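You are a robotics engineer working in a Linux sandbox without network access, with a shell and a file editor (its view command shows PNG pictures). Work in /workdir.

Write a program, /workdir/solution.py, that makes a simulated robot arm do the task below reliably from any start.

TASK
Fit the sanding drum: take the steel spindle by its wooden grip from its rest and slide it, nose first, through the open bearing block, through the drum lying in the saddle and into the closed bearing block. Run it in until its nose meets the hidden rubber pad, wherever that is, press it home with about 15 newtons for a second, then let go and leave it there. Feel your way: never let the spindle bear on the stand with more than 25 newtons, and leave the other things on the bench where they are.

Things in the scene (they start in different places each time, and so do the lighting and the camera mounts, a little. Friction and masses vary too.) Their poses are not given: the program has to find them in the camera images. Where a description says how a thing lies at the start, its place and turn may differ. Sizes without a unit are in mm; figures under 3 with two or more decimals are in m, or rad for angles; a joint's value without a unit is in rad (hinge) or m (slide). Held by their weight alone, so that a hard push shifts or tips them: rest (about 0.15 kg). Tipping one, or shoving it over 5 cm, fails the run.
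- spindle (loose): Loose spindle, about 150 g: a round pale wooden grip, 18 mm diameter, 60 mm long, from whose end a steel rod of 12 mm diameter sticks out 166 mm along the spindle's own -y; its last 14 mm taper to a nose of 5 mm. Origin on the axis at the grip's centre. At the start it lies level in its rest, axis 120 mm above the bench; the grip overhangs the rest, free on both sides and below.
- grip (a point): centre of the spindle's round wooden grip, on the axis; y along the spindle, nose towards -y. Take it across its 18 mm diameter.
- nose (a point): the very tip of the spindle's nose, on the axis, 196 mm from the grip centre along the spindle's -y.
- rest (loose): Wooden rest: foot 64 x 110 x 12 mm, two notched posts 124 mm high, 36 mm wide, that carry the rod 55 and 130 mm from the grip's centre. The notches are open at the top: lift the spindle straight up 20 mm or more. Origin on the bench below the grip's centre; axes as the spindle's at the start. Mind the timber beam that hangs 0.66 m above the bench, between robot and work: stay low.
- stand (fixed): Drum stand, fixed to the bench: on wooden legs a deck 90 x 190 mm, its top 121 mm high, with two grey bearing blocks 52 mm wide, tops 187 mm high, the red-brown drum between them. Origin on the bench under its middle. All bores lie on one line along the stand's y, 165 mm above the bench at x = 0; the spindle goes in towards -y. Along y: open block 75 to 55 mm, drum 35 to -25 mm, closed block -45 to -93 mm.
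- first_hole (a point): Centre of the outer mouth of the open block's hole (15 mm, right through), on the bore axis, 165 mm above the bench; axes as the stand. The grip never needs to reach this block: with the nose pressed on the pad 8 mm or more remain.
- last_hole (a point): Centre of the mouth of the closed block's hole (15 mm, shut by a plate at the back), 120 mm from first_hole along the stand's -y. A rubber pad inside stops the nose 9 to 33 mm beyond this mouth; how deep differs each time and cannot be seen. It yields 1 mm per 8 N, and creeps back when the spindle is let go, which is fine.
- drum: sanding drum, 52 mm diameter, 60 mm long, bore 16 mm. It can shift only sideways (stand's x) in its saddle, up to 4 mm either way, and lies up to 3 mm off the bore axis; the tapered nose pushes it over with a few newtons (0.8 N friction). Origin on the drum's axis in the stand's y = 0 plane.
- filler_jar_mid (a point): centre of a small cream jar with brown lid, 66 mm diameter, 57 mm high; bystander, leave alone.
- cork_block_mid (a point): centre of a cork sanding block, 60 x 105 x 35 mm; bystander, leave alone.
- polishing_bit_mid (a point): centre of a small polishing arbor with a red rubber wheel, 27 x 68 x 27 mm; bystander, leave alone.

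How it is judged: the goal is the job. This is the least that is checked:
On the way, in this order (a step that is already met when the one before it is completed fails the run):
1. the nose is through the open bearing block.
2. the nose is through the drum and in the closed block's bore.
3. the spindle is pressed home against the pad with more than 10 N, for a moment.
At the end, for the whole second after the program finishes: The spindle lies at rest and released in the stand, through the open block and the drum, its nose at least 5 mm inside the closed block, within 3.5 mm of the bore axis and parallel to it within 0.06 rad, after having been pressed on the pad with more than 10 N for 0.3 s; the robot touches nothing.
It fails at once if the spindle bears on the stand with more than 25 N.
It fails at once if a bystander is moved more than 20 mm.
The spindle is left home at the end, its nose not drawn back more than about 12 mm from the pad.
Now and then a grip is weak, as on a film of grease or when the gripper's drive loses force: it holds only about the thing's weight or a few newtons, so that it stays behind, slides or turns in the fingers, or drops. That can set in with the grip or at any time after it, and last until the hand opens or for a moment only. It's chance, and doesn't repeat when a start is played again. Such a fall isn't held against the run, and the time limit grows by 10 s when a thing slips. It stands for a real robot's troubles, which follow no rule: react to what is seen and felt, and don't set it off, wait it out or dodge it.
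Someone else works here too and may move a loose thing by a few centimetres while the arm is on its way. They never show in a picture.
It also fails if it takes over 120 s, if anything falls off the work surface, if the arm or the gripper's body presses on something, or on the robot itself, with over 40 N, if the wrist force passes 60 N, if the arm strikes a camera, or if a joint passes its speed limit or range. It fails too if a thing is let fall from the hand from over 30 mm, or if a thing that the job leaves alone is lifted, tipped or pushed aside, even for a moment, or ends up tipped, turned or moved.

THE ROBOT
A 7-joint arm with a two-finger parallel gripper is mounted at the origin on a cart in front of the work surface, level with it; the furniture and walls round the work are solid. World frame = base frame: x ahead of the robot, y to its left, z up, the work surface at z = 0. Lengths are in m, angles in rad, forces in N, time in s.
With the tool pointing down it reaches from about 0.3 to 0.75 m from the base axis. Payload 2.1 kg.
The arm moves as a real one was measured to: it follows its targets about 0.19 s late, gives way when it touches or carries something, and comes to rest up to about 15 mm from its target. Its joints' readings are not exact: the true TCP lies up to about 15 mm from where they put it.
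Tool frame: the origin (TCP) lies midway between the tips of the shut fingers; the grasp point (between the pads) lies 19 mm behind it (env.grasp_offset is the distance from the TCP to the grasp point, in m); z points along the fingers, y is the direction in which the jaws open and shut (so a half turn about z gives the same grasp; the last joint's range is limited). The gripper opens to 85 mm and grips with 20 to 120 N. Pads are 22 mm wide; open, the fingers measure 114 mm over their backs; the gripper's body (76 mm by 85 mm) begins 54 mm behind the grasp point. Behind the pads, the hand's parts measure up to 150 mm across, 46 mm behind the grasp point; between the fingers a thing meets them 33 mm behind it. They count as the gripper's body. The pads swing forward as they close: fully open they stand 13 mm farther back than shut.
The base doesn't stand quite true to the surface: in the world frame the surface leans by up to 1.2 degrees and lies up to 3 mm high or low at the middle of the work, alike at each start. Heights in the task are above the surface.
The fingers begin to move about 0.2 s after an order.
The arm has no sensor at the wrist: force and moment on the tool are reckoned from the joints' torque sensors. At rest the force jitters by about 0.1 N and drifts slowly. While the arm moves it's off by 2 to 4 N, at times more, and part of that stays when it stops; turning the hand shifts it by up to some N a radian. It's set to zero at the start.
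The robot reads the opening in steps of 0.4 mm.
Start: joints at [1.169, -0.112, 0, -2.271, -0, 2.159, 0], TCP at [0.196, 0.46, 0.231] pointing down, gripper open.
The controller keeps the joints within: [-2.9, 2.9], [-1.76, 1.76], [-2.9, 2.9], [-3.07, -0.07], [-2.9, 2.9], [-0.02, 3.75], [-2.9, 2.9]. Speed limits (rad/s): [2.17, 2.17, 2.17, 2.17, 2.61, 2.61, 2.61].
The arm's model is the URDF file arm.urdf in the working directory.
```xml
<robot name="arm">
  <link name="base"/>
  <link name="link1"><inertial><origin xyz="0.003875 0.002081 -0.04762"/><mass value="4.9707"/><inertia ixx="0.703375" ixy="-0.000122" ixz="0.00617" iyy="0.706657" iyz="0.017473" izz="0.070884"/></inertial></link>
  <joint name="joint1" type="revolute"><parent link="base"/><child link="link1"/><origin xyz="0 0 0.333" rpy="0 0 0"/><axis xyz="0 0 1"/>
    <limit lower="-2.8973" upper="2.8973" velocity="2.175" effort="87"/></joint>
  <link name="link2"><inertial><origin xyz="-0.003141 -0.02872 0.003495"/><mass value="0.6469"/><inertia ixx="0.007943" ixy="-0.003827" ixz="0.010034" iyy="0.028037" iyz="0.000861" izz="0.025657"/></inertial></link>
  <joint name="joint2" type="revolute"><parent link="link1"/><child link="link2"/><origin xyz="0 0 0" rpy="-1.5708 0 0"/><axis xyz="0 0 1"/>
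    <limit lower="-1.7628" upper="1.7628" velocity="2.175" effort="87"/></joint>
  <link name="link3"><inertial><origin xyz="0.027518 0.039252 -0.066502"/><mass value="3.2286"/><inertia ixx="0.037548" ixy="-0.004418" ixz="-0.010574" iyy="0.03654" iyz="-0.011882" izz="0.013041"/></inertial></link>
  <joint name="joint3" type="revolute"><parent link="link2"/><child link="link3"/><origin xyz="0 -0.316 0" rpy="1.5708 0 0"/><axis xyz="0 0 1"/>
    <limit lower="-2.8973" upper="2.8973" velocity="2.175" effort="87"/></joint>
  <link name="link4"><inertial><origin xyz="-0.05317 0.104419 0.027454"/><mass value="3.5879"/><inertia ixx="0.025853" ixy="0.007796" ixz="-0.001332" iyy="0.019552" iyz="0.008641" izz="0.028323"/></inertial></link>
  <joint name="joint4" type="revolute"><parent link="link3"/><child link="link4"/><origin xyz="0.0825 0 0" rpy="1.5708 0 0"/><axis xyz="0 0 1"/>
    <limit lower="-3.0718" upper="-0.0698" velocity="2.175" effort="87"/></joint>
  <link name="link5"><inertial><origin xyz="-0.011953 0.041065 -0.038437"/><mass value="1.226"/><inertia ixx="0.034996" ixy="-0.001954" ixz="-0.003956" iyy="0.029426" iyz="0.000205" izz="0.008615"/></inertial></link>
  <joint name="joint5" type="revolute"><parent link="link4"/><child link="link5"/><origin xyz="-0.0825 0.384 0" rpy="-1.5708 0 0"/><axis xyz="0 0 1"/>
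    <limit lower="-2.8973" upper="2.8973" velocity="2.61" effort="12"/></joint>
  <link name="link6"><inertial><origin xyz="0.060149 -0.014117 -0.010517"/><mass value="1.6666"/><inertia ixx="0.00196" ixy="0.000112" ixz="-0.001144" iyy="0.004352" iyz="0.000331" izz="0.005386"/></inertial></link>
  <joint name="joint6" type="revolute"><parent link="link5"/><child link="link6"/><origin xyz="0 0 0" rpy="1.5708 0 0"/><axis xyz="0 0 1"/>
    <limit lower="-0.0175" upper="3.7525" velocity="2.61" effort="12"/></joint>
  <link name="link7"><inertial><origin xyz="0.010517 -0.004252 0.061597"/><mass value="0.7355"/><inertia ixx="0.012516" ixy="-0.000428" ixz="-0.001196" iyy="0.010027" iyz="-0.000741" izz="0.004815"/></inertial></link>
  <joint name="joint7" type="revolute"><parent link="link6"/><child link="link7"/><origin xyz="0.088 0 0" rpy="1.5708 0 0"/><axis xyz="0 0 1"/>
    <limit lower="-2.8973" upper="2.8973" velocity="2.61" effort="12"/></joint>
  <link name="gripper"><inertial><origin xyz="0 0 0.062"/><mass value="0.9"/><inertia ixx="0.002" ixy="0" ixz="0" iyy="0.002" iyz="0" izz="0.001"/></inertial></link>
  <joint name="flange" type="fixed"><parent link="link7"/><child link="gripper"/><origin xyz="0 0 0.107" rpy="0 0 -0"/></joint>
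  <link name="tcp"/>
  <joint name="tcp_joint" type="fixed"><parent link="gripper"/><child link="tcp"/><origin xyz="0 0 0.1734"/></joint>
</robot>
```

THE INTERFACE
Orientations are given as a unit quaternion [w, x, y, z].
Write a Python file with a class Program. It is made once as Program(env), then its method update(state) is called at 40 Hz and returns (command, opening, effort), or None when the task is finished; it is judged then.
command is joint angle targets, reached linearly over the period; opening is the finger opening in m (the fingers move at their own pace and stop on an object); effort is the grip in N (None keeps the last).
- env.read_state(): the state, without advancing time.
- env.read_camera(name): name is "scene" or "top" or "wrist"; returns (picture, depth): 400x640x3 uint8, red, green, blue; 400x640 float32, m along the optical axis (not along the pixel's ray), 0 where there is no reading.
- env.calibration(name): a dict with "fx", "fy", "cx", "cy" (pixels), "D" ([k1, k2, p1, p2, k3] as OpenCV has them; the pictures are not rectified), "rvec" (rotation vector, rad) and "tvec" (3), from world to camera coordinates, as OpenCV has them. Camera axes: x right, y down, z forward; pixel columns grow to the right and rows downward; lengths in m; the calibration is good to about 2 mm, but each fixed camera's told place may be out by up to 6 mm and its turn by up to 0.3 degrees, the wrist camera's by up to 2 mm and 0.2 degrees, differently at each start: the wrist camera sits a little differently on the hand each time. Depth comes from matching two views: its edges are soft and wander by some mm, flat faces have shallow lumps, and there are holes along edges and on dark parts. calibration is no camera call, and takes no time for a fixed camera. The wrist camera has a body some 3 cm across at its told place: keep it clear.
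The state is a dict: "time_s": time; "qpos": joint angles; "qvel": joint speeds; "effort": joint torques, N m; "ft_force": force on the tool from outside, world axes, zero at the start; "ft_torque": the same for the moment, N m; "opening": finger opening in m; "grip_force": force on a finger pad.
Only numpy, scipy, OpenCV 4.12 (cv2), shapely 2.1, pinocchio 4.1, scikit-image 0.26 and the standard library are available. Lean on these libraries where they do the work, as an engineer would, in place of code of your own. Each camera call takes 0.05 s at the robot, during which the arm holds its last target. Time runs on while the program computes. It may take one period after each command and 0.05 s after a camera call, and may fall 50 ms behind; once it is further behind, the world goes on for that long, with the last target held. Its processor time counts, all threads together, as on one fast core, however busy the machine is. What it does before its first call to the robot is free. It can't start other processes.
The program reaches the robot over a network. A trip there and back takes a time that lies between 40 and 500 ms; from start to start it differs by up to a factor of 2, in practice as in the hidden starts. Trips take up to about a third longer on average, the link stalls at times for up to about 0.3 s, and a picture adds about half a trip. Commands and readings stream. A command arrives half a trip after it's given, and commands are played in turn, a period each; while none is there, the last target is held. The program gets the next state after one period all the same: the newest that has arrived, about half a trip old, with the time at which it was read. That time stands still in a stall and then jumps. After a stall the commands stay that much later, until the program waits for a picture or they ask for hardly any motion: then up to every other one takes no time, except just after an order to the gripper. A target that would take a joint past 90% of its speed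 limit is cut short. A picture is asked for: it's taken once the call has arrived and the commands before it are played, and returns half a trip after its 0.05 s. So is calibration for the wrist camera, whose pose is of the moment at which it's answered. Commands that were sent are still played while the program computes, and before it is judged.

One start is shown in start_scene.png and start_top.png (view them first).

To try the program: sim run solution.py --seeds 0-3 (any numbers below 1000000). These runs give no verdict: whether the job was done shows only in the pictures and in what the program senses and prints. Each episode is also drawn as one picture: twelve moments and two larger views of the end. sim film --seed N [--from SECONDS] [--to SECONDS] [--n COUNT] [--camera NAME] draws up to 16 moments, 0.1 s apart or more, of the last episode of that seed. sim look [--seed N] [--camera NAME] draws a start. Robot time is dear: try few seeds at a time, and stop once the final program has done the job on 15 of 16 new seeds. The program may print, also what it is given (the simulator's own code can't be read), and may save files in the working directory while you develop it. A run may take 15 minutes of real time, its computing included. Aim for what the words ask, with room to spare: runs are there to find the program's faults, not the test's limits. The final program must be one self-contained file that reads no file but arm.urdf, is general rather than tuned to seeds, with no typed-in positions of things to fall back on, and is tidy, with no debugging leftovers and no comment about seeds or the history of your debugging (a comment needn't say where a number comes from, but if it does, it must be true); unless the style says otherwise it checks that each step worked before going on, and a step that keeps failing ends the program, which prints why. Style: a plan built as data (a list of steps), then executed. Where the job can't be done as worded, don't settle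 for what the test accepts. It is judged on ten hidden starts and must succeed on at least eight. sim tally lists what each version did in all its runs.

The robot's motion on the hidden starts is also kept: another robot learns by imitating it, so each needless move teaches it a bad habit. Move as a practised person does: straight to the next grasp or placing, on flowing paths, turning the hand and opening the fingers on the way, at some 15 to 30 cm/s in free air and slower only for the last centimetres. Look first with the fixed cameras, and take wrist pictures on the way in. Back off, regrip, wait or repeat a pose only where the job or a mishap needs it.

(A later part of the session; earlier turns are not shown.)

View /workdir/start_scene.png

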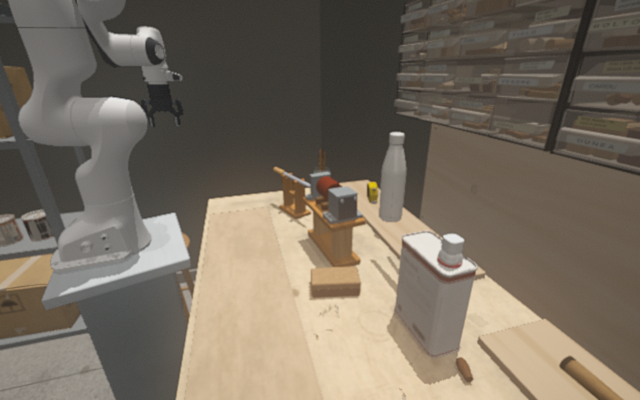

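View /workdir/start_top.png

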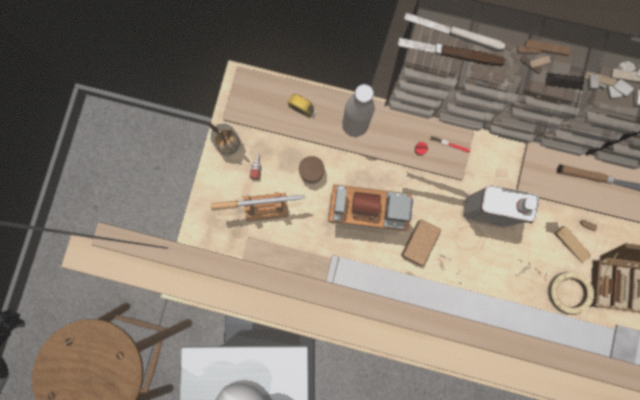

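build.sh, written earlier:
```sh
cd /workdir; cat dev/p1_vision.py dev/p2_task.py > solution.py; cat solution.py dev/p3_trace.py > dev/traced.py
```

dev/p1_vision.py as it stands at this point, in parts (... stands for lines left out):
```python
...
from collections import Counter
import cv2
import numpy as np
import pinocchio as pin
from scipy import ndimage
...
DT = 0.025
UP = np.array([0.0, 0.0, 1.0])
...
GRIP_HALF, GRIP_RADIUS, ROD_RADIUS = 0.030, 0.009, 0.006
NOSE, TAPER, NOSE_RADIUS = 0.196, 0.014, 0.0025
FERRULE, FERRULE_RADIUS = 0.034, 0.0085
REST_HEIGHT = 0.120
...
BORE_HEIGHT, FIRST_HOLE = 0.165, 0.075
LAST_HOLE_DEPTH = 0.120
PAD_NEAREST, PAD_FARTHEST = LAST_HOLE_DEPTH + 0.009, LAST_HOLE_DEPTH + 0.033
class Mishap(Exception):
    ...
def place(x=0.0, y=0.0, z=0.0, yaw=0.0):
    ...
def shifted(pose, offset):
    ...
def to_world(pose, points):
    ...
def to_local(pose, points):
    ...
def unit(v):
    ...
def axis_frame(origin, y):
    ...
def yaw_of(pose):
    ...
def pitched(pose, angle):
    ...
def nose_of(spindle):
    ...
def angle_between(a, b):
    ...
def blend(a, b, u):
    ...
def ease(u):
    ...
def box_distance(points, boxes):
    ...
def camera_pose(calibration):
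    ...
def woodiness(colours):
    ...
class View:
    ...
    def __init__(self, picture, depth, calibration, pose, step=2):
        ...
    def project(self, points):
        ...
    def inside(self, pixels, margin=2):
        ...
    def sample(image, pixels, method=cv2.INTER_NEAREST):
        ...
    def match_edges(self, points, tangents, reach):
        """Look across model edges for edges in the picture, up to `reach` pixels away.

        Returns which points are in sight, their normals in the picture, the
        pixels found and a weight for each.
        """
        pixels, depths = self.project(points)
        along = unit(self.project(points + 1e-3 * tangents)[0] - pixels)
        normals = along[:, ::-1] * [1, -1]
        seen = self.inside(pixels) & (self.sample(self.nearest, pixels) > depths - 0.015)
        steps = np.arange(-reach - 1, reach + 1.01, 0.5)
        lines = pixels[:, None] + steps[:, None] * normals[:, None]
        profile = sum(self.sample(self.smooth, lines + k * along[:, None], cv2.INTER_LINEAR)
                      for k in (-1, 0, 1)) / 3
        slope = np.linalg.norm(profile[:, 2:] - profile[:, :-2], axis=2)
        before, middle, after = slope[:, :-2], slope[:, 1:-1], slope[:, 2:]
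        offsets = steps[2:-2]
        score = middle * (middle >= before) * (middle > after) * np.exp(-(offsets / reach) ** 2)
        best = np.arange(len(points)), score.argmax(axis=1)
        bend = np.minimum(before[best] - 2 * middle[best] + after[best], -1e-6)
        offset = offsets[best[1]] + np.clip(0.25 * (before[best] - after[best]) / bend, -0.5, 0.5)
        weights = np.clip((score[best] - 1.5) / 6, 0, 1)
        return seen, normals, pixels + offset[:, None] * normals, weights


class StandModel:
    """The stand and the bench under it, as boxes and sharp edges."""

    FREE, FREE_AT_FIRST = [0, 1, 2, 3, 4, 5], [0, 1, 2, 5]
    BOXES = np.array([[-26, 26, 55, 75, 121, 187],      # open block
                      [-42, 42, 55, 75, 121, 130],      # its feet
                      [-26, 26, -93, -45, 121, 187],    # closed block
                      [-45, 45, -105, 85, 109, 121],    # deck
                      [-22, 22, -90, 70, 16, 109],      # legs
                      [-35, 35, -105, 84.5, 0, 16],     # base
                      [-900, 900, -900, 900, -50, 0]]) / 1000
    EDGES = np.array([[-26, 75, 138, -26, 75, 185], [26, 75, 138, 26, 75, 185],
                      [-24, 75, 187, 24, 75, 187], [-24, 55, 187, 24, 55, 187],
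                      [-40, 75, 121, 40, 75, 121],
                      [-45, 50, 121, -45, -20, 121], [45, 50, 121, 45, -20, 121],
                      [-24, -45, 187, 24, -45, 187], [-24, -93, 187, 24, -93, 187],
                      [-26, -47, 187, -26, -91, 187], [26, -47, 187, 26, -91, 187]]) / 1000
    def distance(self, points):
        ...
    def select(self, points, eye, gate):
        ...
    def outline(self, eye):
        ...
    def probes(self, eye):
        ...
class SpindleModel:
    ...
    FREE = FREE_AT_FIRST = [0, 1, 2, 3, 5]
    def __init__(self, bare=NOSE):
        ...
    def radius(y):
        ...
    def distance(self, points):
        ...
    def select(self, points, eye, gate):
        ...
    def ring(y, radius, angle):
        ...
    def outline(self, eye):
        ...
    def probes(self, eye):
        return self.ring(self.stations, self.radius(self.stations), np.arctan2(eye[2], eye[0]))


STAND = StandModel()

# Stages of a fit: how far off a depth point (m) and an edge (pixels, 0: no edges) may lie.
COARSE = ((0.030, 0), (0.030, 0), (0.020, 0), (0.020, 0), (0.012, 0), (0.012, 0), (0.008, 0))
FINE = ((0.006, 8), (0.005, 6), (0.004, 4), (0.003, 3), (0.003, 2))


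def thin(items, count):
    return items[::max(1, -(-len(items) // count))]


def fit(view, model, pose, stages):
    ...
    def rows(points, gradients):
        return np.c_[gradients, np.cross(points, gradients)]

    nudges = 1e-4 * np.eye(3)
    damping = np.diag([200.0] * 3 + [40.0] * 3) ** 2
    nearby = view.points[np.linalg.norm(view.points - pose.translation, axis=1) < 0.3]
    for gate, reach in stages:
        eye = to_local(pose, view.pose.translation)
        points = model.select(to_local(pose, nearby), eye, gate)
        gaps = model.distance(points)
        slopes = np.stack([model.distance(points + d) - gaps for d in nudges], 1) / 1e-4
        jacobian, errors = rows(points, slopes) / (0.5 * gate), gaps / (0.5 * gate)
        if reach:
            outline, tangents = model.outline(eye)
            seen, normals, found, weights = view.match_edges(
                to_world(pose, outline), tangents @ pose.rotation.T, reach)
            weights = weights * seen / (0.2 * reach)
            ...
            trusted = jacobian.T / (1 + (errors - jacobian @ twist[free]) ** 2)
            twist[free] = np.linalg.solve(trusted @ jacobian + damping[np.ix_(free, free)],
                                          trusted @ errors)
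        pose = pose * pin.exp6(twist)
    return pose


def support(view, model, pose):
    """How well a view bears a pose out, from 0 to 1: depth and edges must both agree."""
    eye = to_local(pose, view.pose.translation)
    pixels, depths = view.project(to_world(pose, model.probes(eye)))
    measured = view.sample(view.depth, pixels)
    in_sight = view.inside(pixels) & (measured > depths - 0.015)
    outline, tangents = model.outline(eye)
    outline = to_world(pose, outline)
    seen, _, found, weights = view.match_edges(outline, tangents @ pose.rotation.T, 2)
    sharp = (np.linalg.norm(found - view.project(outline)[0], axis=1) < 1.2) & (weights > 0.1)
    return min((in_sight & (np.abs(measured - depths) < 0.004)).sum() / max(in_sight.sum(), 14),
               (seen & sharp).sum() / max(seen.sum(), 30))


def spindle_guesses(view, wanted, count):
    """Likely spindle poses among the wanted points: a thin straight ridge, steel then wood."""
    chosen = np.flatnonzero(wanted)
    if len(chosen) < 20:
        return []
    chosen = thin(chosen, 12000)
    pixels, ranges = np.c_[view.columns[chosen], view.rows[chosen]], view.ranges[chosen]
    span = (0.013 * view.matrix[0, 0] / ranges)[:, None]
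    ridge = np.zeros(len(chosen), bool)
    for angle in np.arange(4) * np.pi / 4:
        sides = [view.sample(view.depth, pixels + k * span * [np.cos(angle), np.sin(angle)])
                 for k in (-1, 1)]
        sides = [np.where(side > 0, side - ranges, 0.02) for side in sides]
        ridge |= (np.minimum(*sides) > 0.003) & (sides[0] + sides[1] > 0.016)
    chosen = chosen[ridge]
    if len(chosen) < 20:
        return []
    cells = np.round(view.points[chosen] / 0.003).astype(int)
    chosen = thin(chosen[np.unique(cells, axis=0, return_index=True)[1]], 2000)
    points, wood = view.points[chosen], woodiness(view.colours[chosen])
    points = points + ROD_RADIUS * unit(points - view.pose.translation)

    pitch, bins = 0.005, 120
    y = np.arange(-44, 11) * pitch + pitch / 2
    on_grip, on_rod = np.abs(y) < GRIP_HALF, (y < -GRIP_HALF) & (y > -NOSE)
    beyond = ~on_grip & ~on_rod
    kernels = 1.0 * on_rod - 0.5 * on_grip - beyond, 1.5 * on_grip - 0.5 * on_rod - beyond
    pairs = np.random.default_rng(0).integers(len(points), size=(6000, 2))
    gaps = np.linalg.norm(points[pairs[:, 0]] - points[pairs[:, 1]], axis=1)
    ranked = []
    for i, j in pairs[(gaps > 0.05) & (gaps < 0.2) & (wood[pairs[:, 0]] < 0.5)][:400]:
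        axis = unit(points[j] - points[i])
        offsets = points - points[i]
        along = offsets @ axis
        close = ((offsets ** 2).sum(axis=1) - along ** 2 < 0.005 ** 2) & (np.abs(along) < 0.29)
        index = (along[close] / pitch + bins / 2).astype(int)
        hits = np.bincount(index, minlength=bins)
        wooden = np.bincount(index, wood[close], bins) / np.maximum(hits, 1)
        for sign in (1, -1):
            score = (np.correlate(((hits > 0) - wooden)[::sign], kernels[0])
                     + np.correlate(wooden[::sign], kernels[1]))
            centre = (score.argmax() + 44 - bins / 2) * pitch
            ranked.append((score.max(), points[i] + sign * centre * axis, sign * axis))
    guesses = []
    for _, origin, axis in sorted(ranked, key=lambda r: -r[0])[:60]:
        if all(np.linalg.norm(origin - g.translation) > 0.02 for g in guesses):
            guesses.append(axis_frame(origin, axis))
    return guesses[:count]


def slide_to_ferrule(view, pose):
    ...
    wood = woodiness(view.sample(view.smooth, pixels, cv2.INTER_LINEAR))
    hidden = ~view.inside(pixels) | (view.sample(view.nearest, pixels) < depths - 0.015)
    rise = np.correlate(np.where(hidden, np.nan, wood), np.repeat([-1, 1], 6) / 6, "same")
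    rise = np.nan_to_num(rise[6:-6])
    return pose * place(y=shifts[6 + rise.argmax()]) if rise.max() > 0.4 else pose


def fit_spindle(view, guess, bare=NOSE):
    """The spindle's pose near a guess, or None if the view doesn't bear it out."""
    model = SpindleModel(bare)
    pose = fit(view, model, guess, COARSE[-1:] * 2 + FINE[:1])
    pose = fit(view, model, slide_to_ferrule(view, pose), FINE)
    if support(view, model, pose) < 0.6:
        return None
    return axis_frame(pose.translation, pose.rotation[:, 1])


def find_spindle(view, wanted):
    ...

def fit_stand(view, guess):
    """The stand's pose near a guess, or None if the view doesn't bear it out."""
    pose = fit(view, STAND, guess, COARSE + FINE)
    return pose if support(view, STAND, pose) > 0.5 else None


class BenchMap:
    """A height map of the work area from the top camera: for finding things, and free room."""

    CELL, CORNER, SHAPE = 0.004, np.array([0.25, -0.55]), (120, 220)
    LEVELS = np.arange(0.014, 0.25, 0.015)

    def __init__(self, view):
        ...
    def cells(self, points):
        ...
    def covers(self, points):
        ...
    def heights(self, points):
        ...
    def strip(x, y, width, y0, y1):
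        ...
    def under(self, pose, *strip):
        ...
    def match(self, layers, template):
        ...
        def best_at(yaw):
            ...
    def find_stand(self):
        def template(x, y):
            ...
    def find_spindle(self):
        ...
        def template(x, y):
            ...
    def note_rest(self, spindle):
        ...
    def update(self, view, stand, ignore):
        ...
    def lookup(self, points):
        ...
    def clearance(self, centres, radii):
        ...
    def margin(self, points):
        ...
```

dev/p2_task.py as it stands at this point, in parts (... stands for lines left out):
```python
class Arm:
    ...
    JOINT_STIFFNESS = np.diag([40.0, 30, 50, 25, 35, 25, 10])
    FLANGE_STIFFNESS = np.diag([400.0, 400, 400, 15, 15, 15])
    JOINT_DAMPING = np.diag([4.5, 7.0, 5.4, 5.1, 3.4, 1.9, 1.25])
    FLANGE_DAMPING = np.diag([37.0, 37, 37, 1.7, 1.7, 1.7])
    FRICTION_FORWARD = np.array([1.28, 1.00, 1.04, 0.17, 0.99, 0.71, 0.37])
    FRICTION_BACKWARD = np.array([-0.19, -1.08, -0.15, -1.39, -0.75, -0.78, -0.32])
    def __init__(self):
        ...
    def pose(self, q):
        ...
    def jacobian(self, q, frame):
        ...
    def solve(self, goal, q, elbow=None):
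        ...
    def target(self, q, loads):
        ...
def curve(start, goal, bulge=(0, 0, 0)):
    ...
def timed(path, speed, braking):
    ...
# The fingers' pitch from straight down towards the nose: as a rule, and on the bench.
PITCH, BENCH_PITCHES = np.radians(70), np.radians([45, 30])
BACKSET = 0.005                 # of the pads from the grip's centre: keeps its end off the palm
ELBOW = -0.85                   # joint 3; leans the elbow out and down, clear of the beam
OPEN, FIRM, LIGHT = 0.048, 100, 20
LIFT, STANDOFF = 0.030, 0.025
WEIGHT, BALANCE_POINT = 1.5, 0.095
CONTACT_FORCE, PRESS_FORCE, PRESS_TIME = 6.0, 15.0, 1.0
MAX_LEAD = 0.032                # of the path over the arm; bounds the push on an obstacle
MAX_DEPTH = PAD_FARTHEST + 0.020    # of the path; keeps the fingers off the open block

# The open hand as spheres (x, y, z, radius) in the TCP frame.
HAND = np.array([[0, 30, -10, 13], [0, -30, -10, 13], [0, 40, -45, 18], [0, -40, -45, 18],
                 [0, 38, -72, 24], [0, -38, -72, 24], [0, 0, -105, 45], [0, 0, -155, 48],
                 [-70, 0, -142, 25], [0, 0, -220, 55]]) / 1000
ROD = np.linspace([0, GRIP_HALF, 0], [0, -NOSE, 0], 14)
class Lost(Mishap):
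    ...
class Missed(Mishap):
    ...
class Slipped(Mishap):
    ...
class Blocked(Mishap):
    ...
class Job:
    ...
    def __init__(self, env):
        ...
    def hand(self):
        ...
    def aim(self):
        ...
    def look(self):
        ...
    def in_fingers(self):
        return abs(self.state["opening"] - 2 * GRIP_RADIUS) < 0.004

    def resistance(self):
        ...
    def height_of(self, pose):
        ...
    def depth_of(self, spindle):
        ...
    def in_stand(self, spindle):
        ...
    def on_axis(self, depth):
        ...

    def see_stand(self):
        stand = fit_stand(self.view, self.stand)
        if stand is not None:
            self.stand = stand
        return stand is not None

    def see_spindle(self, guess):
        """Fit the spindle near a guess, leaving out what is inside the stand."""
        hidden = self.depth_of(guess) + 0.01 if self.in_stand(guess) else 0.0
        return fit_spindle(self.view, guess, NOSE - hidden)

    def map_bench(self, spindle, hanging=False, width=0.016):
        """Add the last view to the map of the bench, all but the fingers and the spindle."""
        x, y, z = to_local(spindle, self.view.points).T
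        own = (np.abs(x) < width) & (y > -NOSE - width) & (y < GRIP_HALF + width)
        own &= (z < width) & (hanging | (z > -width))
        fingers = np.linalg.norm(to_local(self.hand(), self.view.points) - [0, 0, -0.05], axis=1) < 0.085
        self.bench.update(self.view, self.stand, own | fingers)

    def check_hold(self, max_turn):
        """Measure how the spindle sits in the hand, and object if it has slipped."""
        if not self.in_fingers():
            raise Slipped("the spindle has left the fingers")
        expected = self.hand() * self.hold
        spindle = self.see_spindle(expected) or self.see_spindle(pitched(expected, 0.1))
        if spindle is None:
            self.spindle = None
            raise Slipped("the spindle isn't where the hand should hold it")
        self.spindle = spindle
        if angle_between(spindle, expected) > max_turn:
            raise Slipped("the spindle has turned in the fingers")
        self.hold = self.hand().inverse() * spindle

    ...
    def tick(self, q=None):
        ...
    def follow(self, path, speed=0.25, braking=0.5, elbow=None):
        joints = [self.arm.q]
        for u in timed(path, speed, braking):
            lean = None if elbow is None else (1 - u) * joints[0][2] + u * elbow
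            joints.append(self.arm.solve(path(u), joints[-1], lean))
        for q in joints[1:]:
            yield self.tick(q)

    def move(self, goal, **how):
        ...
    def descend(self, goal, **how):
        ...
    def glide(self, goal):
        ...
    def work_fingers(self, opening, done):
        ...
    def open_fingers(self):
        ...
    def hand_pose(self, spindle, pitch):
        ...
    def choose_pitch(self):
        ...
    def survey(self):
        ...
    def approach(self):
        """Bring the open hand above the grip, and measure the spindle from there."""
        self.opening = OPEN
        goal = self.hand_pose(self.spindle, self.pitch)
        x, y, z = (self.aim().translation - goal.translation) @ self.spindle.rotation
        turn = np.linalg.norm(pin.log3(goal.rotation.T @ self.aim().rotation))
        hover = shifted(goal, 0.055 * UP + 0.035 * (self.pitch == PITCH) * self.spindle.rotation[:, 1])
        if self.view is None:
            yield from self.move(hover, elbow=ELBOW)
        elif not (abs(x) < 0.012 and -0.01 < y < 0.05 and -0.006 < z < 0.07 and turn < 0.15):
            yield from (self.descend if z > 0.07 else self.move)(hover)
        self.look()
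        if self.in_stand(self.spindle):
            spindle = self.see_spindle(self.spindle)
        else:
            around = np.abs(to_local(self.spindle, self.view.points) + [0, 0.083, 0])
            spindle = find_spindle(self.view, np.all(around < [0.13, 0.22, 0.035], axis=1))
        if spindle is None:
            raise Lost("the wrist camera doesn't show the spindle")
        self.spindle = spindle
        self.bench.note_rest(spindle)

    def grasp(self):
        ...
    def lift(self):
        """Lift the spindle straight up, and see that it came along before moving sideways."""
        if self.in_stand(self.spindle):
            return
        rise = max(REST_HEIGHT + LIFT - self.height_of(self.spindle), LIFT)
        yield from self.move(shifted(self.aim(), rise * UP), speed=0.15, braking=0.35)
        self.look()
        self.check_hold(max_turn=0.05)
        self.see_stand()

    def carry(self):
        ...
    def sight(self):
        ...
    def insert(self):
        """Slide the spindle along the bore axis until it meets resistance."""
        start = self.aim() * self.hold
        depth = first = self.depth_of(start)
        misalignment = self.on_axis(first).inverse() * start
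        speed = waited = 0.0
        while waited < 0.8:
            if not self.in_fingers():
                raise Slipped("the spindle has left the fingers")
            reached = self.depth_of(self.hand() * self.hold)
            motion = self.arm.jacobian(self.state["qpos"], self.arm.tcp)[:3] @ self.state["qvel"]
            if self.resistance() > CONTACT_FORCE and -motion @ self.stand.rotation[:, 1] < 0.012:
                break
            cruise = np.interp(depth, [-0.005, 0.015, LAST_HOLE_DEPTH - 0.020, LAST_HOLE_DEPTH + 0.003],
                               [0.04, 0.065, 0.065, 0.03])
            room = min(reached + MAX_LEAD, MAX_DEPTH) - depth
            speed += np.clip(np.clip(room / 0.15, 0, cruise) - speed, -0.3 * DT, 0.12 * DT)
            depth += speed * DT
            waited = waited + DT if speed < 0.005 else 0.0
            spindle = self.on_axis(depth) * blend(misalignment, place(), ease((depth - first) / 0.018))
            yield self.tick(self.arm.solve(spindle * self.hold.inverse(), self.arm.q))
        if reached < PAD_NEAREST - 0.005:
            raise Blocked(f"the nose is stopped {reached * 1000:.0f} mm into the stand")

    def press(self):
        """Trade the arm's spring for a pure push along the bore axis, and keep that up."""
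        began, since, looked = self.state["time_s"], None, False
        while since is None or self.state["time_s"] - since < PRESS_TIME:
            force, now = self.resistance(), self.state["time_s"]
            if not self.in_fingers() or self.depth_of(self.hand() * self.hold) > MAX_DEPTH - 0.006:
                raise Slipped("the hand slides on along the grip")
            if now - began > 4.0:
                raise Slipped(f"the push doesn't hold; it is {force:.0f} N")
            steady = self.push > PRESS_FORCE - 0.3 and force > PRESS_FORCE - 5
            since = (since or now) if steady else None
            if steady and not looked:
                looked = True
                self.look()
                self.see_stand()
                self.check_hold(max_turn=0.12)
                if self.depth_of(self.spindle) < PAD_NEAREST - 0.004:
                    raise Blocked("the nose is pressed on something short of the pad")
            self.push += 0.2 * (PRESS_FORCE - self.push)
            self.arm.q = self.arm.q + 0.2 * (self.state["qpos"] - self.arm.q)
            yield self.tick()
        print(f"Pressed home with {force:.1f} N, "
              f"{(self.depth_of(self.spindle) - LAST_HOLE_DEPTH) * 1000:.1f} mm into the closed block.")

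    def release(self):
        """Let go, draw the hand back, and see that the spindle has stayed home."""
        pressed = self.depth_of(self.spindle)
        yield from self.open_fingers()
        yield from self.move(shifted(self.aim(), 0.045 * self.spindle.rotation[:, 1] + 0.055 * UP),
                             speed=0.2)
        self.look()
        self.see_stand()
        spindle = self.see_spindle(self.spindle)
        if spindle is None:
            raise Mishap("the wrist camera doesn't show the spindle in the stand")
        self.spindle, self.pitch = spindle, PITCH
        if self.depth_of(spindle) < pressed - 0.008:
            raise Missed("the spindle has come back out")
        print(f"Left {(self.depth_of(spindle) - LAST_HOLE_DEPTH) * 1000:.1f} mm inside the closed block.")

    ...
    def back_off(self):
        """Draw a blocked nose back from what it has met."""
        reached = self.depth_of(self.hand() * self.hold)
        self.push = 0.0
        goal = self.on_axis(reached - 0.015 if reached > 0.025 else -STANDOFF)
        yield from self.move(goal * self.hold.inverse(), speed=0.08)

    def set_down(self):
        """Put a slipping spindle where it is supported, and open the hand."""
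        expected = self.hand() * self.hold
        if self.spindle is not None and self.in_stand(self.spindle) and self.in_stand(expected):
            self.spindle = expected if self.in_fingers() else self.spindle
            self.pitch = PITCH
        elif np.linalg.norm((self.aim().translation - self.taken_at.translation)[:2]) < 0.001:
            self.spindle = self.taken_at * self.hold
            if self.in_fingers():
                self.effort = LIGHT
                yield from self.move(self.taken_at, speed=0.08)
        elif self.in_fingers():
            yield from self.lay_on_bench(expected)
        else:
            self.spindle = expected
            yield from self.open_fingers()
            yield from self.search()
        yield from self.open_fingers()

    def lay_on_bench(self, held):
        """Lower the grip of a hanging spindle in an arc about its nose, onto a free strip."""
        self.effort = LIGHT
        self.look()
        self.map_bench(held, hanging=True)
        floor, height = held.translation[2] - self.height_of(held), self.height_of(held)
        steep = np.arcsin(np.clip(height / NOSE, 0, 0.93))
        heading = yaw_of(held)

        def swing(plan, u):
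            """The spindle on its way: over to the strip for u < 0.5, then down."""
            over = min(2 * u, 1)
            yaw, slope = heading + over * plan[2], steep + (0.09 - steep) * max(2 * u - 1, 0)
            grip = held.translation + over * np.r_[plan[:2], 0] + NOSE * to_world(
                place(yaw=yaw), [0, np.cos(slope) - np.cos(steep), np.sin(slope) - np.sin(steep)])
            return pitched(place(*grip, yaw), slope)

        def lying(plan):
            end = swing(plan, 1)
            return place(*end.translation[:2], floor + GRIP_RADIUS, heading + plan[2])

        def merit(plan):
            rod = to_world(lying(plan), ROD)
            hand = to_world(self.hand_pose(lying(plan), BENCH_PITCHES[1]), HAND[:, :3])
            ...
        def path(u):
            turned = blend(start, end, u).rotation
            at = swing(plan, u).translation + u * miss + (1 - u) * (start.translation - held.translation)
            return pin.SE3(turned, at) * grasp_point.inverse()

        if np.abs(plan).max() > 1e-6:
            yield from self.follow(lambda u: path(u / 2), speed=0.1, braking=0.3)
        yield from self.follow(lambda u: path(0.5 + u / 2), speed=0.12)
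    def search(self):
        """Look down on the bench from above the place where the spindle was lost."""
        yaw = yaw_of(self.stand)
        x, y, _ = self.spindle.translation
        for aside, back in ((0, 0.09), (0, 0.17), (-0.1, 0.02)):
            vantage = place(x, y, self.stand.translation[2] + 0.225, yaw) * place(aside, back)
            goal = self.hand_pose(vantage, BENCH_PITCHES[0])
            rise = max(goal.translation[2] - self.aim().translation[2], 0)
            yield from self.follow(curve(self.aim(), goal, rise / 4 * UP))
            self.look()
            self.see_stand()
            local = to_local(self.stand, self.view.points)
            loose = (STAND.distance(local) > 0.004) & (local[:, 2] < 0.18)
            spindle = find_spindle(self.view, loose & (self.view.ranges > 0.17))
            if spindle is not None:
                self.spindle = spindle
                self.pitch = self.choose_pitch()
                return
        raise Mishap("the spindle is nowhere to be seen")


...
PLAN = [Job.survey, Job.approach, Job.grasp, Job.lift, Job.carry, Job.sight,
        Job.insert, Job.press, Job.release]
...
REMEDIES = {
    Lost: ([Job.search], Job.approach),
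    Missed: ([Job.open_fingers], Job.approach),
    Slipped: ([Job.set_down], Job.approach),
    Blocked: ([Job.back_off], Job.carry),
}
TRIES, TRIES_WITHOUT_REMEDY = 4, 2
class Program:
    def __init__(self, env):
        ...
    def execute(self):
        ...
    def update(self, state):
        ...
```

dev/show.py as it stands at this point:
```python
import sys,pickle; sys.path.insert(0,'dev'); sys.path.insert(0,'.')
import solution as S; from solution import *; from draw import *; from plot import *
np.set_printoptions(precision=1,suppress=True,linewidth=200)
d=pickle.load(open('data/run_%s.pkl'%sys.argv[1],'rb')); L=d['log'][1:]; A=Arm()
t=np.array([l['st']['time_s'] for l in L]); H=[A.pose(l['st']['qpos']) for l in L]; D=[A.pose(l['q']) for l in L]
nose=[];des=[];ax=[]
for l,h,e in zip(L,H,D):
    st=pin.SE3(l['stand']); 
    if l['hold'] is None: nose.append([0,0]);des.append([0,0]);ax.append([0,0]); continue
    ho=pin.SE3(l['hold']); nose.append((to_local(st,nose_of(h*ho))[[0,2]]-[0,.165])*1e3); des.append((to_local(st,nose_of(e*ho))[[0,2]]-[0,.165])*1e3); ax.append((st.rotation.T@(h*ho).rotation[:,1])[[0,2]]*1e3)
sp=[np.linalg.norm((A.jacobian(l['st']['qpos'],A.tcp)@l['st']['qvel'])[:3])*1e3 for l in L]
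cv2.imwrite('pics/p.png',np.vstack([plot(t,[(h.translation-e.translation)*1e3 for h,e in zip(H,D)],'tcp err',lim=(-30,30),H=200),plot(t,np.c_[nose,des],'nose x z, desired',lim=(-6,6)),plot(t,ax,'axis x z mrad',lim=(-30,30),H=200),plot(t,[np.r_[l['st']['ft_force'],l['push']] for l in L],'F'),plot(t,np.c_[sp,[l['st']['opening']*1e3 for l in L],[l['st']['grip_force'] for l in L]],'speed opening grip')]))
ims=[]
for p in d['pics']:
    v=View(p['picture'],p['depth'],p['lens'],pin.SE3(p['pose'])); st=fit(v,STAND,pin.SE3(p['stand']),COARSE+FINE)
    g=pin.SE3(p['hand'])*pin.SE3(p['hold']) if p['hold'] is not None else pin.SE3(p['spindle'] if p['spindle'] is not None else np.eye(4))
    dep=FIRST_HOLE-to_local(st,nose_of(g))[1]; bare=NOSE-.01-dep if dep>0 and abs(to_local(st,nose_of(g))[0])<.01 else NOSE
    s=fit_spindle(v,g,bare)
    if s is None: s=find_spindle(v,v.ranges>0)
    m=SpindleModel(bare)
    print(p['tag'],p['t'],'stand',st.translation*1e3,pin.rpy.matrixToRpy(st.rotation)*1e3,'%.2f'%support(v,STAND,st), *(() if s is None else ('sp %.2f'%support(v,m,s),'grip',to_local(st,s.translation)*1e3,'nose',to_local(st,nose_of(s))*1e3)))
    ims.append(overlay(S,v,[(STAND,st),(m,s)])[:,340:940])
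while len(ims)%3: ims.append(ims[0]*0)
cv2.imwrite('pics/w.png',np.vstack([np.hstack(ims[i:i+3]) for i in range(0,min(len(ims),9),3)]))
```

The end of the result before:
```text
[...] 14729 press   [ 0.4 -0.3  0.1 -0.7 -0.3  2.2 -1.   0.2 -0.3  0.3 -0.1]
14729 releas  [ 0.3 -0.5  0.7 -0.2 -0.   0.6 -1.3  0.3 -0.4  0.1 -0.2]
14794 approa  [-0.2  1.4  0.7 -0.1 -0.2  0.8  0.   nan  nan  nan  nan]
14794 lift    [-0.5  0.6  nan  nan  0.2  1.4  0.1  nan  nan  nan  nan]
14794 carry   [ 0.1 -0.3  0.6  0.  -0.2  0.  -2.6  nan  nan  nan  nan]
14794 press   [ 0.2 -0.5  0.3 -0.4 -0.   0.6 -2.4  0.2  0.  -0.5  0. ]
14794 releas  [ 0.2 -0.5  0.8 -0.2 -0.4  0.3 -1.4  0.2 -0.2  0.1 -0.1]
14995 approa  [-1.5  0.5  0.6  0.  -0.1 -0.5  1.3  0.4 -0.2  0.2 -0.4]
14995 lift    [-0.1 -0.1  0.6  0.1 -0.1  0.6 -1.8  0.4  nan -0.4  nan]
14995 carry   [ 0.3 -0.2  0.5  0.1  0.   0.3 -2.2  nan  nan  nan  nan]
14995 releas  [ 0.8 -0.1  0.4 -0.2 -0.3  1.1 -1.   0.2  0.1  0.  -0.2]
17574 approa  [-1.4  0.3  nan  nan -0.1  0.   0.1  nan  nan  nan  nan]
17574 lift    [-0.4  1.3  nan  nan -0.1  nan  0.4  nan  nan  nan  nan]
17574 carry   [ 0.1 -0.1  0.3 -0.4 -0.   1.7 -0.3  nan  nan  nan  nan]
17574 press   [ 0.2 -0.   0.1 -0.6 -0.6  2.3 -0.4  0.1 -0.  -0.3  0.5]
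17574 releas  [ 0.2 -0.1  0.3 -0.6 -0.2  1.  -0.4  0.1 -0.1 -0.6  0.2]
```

```bash
cd /workdir; python - <<'E'
def sub(s,a,b):
    assert s.count(a)==1,(s.count(a),a); return s.replace(a,b)
s=open('dev/p1_vision.py').read()
s=sub(s,"[-45, 50, 121, -45, -20, 121], [45, 50, 121, 45, -20, 121]","[-44, 50, 121, -44, -20, 121], [44, 50, 121, 44, -20, 121]")
s=sub(s,"(0.003, 3), (0.003, 2))","(0.003, 3), (0.003, 3))")
s=sub(s,"weights = weights * seen / (0.2 * reach)","weights = weights * seen / (0.3 * reach)")
a=s.index("def support("); b=s.index("def spindle_guesses(")
s=s[:a]+'''def support(view, model, pose):
    """The shares of a model's visible surface and outline that a view bears out."""
    eye = to_local(pose, view.pose.translation)
    pixels, depths = view.project(to_world(pose, model.probes(eye)))
    measured = view.sample(view.depth, pixels)
    in_sight = view.inside(pixels) & (measured > depths - 0.015)
    outline, tangents = model.outline(eye)
    outline = to_world(pose, outline)
    seen, _, found, weights = view.match_edges(outline, tangents @ pose.rotation.T, 3)
    sharp = (np.linalg.norm(found - view.project(outline)[0], axis=1) < 2) & (weights > 0.1)
    return ((in_sight & (np.abs(measured - depths) < 0.004)).sum() / max(in_sight.sum(), 12),
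            (seen & sharp).sum() / max(seen.sum(), 30))


'''+s[b:]
a=s.index("def fit_spindle("); b=s.index("class BenchMap")
s=s[:a]+'''def fit_spindle(view, guess, bare, min_outline):
    """The spindle's pose near a guess, or None if the view doesn't bear it out."""
    model = SpindleModel(bare)
    pose = fit(view, model, guess, COARSE[-1:] * 2 + FINE[:1])
    pose = fit(view, model, slide_to_ferrule(view, pose), FINE)
    surface, outline = support(view, model, pose)
    if surface < 0.7 or outline < min_outline:
        return None
    return axis_frame(pose.translation, pose.rotation[:, 1])


def fit_stand(view, guess):
    """The stand's pose near a guess, or None if the view doesn't bear it out."""
    pose = fit(view, STAND, guess, COARSE + FINE)
    return pose if min(support(view, STAND, pose)) > 0.6 else None


'''+s[b:]
s=sub(s,"def spindle_guesses(view, wanted, count):","def spindle_guesses(view, wanted):")
s=sub(s,"return guesses[:count]","return guesses[:4]")
open('dev/p1_vision.py','w').write(s)

s=open('dev/p2_task.py').read()
s=sub(s,'''        return abs(self.state["opening"] - 2 * GRIP_RADIUS) < 0.004''','''        """Whether the fingers rest on the grip; they read less if it is near their tips."""
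        return 0.009 < self.state["opening"] < 0.022''')
a=s.index("    def see_spindle("); b=s.index("    def map_bench(")
s=s[:a]+'''    def see_spindle(self, guesses, min_outline=0.55):
        """The spindle as fitted from the first guess that the last view bears out, or None."""
        for guess in guesses:
            hidden = self.depth_of(guess) + 0.01 if self.in_stand(guess) else 0.0
            spindle = fit_spindle(self.view, guess, NOSE - hidden, min_outline)
            if spindle is not None:
                return spindle
        return None

    def see_held(self):
        """The spindle in the hand, also if it has drooped. One that hangs is seen end on: None."""
        expected = self.hand() * self.hold
        return self.see_spindle([pitched(expected, a) for a in (0, 0.1, 0.2, 0.3, 0.45)], 0.2)

'''+s[b:]
a=s.index("        expected = self.hand() * self.hold\n        spindle = self.see_spindle(expected) or"); b=s.index("    # Moving")
s=s[:a]+'''        spindle = self.see_held()
        if spindle is None or angle_between(spindle, self.hand() * self.hold) > max_turn:
            raise Slipped("the spindle has turned in the fingers")
        self.spindle, self.hold = spindle, self.hand().inverse() * spindle

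'''+s[b:]
s=sub(s,'''        for q in joints[1:]:
            yield self.tick(q)
''','''        limit = max(np.linalg.norm(self.state["ft_force"]), 8) + 12
        for q in joints[1:]:
            if np.linalg.norm(self.state["ft_force"]) > limit:
                self.arm.q = np.array(self.state["qpos"])
                raise Mishap("the hand has run into something")
            yield self.tick(q)
''')
s=sub(s,'''        if self.in_stand(self.spindle):
            spindle = self.see_spindle(self.spindle)
        else:
            around = np.abs(to_local(self.spindle, self.view.points) + [0, 0.083, 0])
            spindle = find_spindle(self.view, np.all(around < [0.13, 0.22, 0.035], axis=1))
''','''        around = np.abs(to_local(self.spindle, self.view.points) + [0, 0.083, 0]) < [0.13, 0.22, 0.035]
        guesses = spindle_guesses(self.view, around.all(axis=1))
        spindle = self.see_spindle([self.spindle] + guesses if self.in_stand(self.spindle) else guesses)
''')
s=sub(s,'''            motion = self.arm.jacobian(self.state["qpos"], self.arm.tcp)[:3] @ self.state["qvel"]
            if self.resistance() > CONTACT_FORCE and -motion @ self.stand.rotation[:, 1] < 0.012:
                break
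''','''            motion = self.arm.jacobian(self.state["qpos"], self.arm.tcp)[:3] @ self.state["qvel"]
            if -motion @ self.stand.rotation[:, 1] > 0.015:
                self.force_zero += 0.04 * (self.state["ft_force"] - self.force_zero)
            elif self.resistance() > CONTACT_FORCE:
                break
''')
s=sub(s,'''        """Slide the spindle along the bore axis until it meets resistance."""''','''        """Slide the spindle along the bore axis until it meets resistance.

        The force reading drifts as the arm moves, so its zero is tracked while the spindle slides.
        """''')
s=sub(s,"CONTACT_FORCE, PRESS_FORCE, PRESS_TIME = 6.0,","CONTACT_FORCE, PRESS_FORCE, PRESS_TIME = 5.0,")
a=s.index("    def press("); b=s.index("    def release(")
s=s[:a]+'''    def lean(self, push, seconds):
        """Trade the arm's spring for a pure push along the bore axis, and keep that up."""
        for _ in range(round(seconds / DT)):
            if not self.in_fingers() or self.depth_of(self.hand() * self.hold) > MAX_DEPTH - 0.006:
                raise Slipped("the hand slides on along the grip")
            self.push += 0.25 * (push - self.push)
            self.arm.q = self.arm.q + 0.25 * (self.state["qpos"] - self.arm.q)
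            yield self.tick()

    def press(self):
        """Press the nose on the pad; check by a picture and trim the force while it is held."""
        push = 0.9 * PRESS_FORCE
        yield from self.lean(push, 0.4)
        self.look()
        self.see_stand()
        self.check_hold(max_turn=0.12)
        inside = self.depth_of(self.spindle) - LAST_HOLE_DEPTH
        if inside < PAD_NEAREST - LAST_HOLE_DEPTH - 0.004:
            raise Blocked("the nose is pressed on something short of the pad")
        for _ in range(3):
            before = self.resistance()
            push += np.clip(PRESS_FORCE - before, -2.5, 2.5)
            yield from self.lean(push, 0.7 * PRESS_TIME)
            if min(before, self.resistance()) > PRESS_FORCE - 3.5:
                print(f"Pressed home with {before:.1f} to {self.resistance():.1f} N, "
                      f"{inside * 1000:.1f} mm inside the closed block.")
                return
        raise Slipped(f"the push stays at {self.resistance():.0f} N")

'''+s[b:]
s=sub(s,'''        spindle = self.see_spindle(self.spindle)
        if spindle is None:
            raise Mishap(''','''        spindle = self.see_spindle([self.spindle], 0.2)
        if spindle is None:
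            raise Mishap(''')
a=s.index("    def set_down("); b=s.index("        def swing(plan, u):")
s=s[:a]+'''    def set_down(self):
        """Put a slipping spindle where it is supported, and open the hand."""
        self.spindle = self.hand() * self.hold
        if self.in_stand(self.spindle):
            if self.in_fingers():
                yield from self.leave_in_stand()
        elif np.linalg.norm((self.aim().translation - self.taken_at.translation)[:2]) < 0.001:
            self.spindle = self.taken_at * self.hold
            if self.in_fingers():
                self.effort = LIGHT
                yield from self.move(self.taken_at, speed=0.08)
        elif self.in_fingers():
            yield from self.lay_on_bench()
        yield from self.open_fingers()

    def leave_in_stand(self):
        """The stand carries the spindle if it really went in; if not, draw back and lay it down."""
        self.push = 0.0
        self.look()
        seen = self.see_held()
        if seen is not None and self.in_stand(seen):
            self.spindle, self.pitch = seen, PITCH
            return
        yield from self.move(self.on_axis(-STANDOFF) * self.hold.inverse(), speed=0.08)
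        self.look()
        if self.in_fingers():
            yield from self.lay_on_bench()

    def lay_on_bench(self):
        """Lower the grip of a hanging spindle in an arc about its nose, onto a free strip."""
        self.effort = LIGHT
        held, seen = self.hand() * self.hold, self.see_held()
        self.map_bench(held, hanging=True)
        floor, heading = held.translation[2] - self.height_of(held), yaw_of(held)
        steep = np.arcsin(np.clip(self.height_of(held) / NOSE, 0, 0.93))
        droop = steep if seen is None else angle_between(seen, held)

'''+s[b:]
s=sub(s,'''            yaw, slope = heading + over * plan[2], steep + (0.09 - steep) * max(2 * u - 1, 0)
''','''            yaw, slope = heading + over * plan[2], steep + (0.09 - steep) * max(2 * u - 1, 0)
''')
s=sub(s,"            return pitched(place(*grip, yaw), slope)\n","            return pitched(place(*grip, yaw), slope + (1 - over) * (droop - steep))\n")
s=sub(s,'''            turned = blend(start, end, u).rotation
            at = swing(plan, u).translation + u * miss + (1 - u) * (start.translation - held.translation)
            return pin.SE3(turned, at) * grasp_point.inverse()

        if np.abs(plan).max() > 1e-6:
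            yield from self.follow(lambda u: path(u / 2), speed=0.1, braking=0.3)
''','''            turned = blend(start, end, min(2 * u, 1)).rotation
            at = swing(plan, u).translation + u * miss + (1 - u) * (start.translation - held.translation)
            return pin.SE3(turned, at) * grasp_point.inverse()

        yield from self.follow(lambda u: path(u / 2), speed=0.15, braking=0.3)
''')
s=sub(s,'''            spindle = find_spindle(self.view, loose & (self.view.ranges > 0.17))
''','''            spindle = self.see_spindle(spindle_guesses(self.view, loose & (self.view.ranges > 0.17))
                                       + [self.on_axis(depth) for depth in (0.1, 0.14)], 0.65)
''')
open('dev/p2_task.py','w').write(s)

s=open('dev/show.py').read()
s=s.replace("s=fit_spindle(v,g,bare)","s=fit_spindle(v,g,bare,.2)").replace("if s is None: s=find_spindle(v,v.ranges>0)","if s is None: s=next((x for x in (fit_spindle(v,g,NOSE,.55) for g in spindle_guesses(v,v.ranges>0.14)) if x is not None),None)")
s=s.replace("'%.2f'%support","'%.2f %.2f'%support").replace("'sp %.2f'%support","'sp %.2f %.2f'%support")
open('dev/show.py','w').write(s)
E
sh dev/build.sh; for k in 14314 14995 13836 14794 14729 17574 14682; do echo $k; python dev/show.py $k; done
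```

```text
14314
approach 4.1917 stand [ 456.2 -267.1    1.7] [  12.   -18.3 -131. ] 1.00 1.00 sp 0.94 0.99 grip [ 67.4 299.3 119.3] nose [113.7 108.8 119. ]
lift 6.8 stand [ 454.  -267.8    1.7] [  10.1  -14.3 -125.6] 1.00 0.98 sp 0.82 0.88 grip [ 71.6 288.4 119.5] nose [117.2  97.8 119.1]
14995
approach 3.425 stand [ 486.3 -160.3    2.1] [ 19.1 -20.9   8.7] 1.00 0.99 sp 0.98 0.99 grip [  8.9 283.9 118.8] nose [103.  111.9 118.6]
lift 5.9917 stand [ 484.1 -162.4    2.5] [ 17.  -15.   -0.2] 1.00 0.96 sp 0.95 0.87 grip [  8.3 285.8 150.3] nose [103.1 114.2 149.4]
carry 7.5417 stand [ 487.3 -165.4    5.3] [  6.6 -18.9  -0.3] 1.00 0.97 sp 0.95 0.91 grip [ -2.8 297.6 165.3] nose [ -3.  101.6 163.6]
release 15.475 stand [ 486.5 -166.4    5.1] [ 10.4 -17.9   1.3] 0.84 0.99 sp 1.00 0.93 grip [ -0.2 123.8 162.8] nose [  2.5 -72.2 164.5]
13836
approach 3.5167 stand [ 427.  -324.9   -2.2] [ 12.7 -10.8 -18.5] 1.00 0.88 sp 0.97 0.86 grip [105.5 391.3 119.5] nose [168.3 205.7 119.6]
lift 5.8417 stand [ 422.9 -326.4   -2.5] [ 13.1  -6.4 -26.9] 1.00 0.93 sp 0.96 0.98 grip [104.7 394.  151. ] nose [167.8 208.4 150.8]
carry 7.3667 stand [ 424.  -325.9   -2.1] [ 10.5  -6.1 -24.4] 1.00 0.97 sp 0.90 0.84 grip [ -7.2 295.1 165.2] nose [ -4.2  99.1 164.1]
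press 12.7 stand [ 421.7 -328.2   -1.9] [  7.   -7.9 -24.6] 1.00 0.96 sp 1.00 0.96 grip [  1.4 116.3 163.3] nose [  0.1 -79.7 165.9]
release 15.0417 stand [ 422.3 -329.    -2.1] [  8.8  -7.6 -25.9] 1.00 0.97 sp 1.00 0.96 grip [ -0.2 119.6 163. ] nose [ -1.6 -76.4 163.3]
14794
approach 3.7 stand [ 453.3 -234.3    5.2] [  8.2 -17.6 -42.4] 1.00 0.99 sp 0.95 1.00 grip [ 43.3 346.6 119.1] nose [ 22.9 151.7 119.3]
lift 6.275 stand [ 449.2 -235.9    5.3] [  5.6  -8.7 -46.7] 1.00 0.97 sp 0.94 0.96 grip [ 43.6 348.6 149.4] nose [ 23.  153.6 147.8]
carry 7.6 stand [ 451.  -232.8    2.9] [  6.5 -13.8 -38.7] 1.00 0.97 sp 0.94 0.89 grip [ -1.6 290.8 165.4] nose [ -3.6  94.8 164.2]
press 12.7083 stand [ 446.9 -235.3    1.1] [  8.5  -9.2 -43.1] 1.00 0.96 sp 1.00 0.89 grip [  0.2 133.1 163.4] nose [  1.4 -62.9 166.1]
release 15.2417 stand [ 447.8 -234.7    1.5] [ 11.1  -6.4 -41.6] 0.92 0.98 sp 1.00 0.79 grip [ -0.  135.5 162.6] nose [  0.1 -60.5 162.5]
14729
approach 3.05 stand [ 520.6 -127.9    6.3] [ 11.  -17.4 -19.1] 1.00 0.92 sp 1.00 0.95 grip [ -2.9 279.5 119. ] nose [ 31.7  86.6 119.3]
lift 5.4333 stand [ 517.9 -129.8    5.2] [  8.9 -12.4 -23.5] 1.00 0.95 sp 1.00 0.91 grip [ -3.4 281.3 150.2] nose [ 31.3  88.4 149.1]
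carry 6.425 stand [ 519.  -131.3    6.5] [  4.1 -14.3 -23.3] 1.00 0.97 sp 0.95 0.94 grip [ -2.7 297.  166.3] nose [ -0.9 101.  164.6]
press 11.5333 stand [ 516.9 -132.1    4.6] [  5.1 -11.1 -25.1] 1.00 1.00 sp 1.00 0.81 grip [  0.4 116.4 166.3] nose [ -0.3 -79.6 165.4]
release 13.9583 stand [ 518.1 -131.8    5.1] [  8.2 -12.5 -25.3] 1.00 0.99 sp 1.00 0.98 grip [ -0.5 118.4 162.6] nose [  0.2 -77.6 159.1]
17574
approach 4.0 stand [ 447.6 -333.6    3.7] [  8.7 -10.5 -62. ] 0.96 0.94 sp 0.93 0.93 grip [ 45.4 385.5 118.9] nose [ 16.5 191.6 119.3]
lift 6.5917 stand [ 444.2 -334.9    3.9] [  5.2  -6.1 -62.5] 1.00 0.91 sp 0.96 0.99 grip [ 45.9 387.2 150.9] nose [ 17.1 193.4 150.3]
carry 8.0833 stand [ 445.3 -331.5    0.3] [ 10.4  -5.6 -55.1] 1.00 0.97 sp 0.92 0.97 grip [ -3.2 293.3 166.6] nose [ -2.   97.3 166.7]
press 13.75 stand [ 441.6 -333.9   -0.1] [  7.7  -5.9 -59. ] 1.00 0.99 sp 1.00 0.85 grip [  2.2 124.6 163.5] nose [  2.  -71.4 165.1]
release 16.2 stand [ 442.5 -333.9   -0.2] [  9.   -5.3 -58.4] 1.00 1.00 sp 1.00 0.91 grip [ -1.2 128.2 162.9] nose [  3.8 -67.8 163.8]
14682
approach 3.2667 stand [ 467.1 -215.6   -2.9] [21.9 -7.1 22.8] 0.97 0.88 sp 0.97 0.93 grip [-53.6 388.  118.7] nose [ 70.7 236.4 118.3]
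lift 5.9917 stand [ 464.4 -218.2   -3.3] [22.3 -1.7 20.5] 1.00 0.79 sp 0.93 0.93 grip [-54.7 388.5 149.1] nose [ 71.1 238.2 146.6]
carry 7.7917 stand [ 467.  -223.4    2.6] [  7.1 -11.5  18.8] 1.00 0.99 sp 0.87 0.93 grip [  0.1 298.6 163. ] nose [ -0.6 102.6 160.9]
carry 8.2667 stand [ 467.1 -223.3    2.6] [  9.  -11.5  18.1] 1.00 0.99 sp 0.96 0.92 grip [  0.3 299.  162.5] nose [ -0.8 103.  160.8]
set_down 12.8083 stand [ 468.3 -223.7    4.8] [  1.  -12.2  29.7] 0.00 0.00 sp 1.00 1.00 grip [109.7 307.    9.3] nose [  1.5 143.6   5.2]
open_fingers 15.2083 stand [ 468.3 -223.7    4.2] [  3.3 -13.   29.7] 0.00 0.00 sp 1.00 1.00 grip [108.9 307.9   9.1] nose [  1.4 144.    5.4]
lift 18.3167 stand [ 468.5 -223.5    5.9] [  1.1 -14.   29.5] 0.00 0.00 sp 1.00 1.00 grip [110.3 309.  147.9] nose [  3.7 144.7 140.3]
approach 20.0667 stand [ 468.3 -223.7    4.3] [  4.5 -14.6  29.7] 0.00 0.00 sp 1.00 1.00 grip [112.  313.    8.9] nose [  6.3 148.    5.5]
open_fingers 22.6417 stand [ 468.3 -223.7    4.7] [  1.3 -13.   29.7] 0.00 0.00 sp 1.00 1.00 grip [113.2 313.9   9.3] nose [  6.9 149.2   5.3]
open_fingers 24.9583 stand [ 468.3 -223.7    4.3] [  3.1 -13.2  29.7] 0.00 0.00 sp 1.00 1.00 grip [113.1 314.4   9. ] nose [  7.  149.5   5.3]
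```

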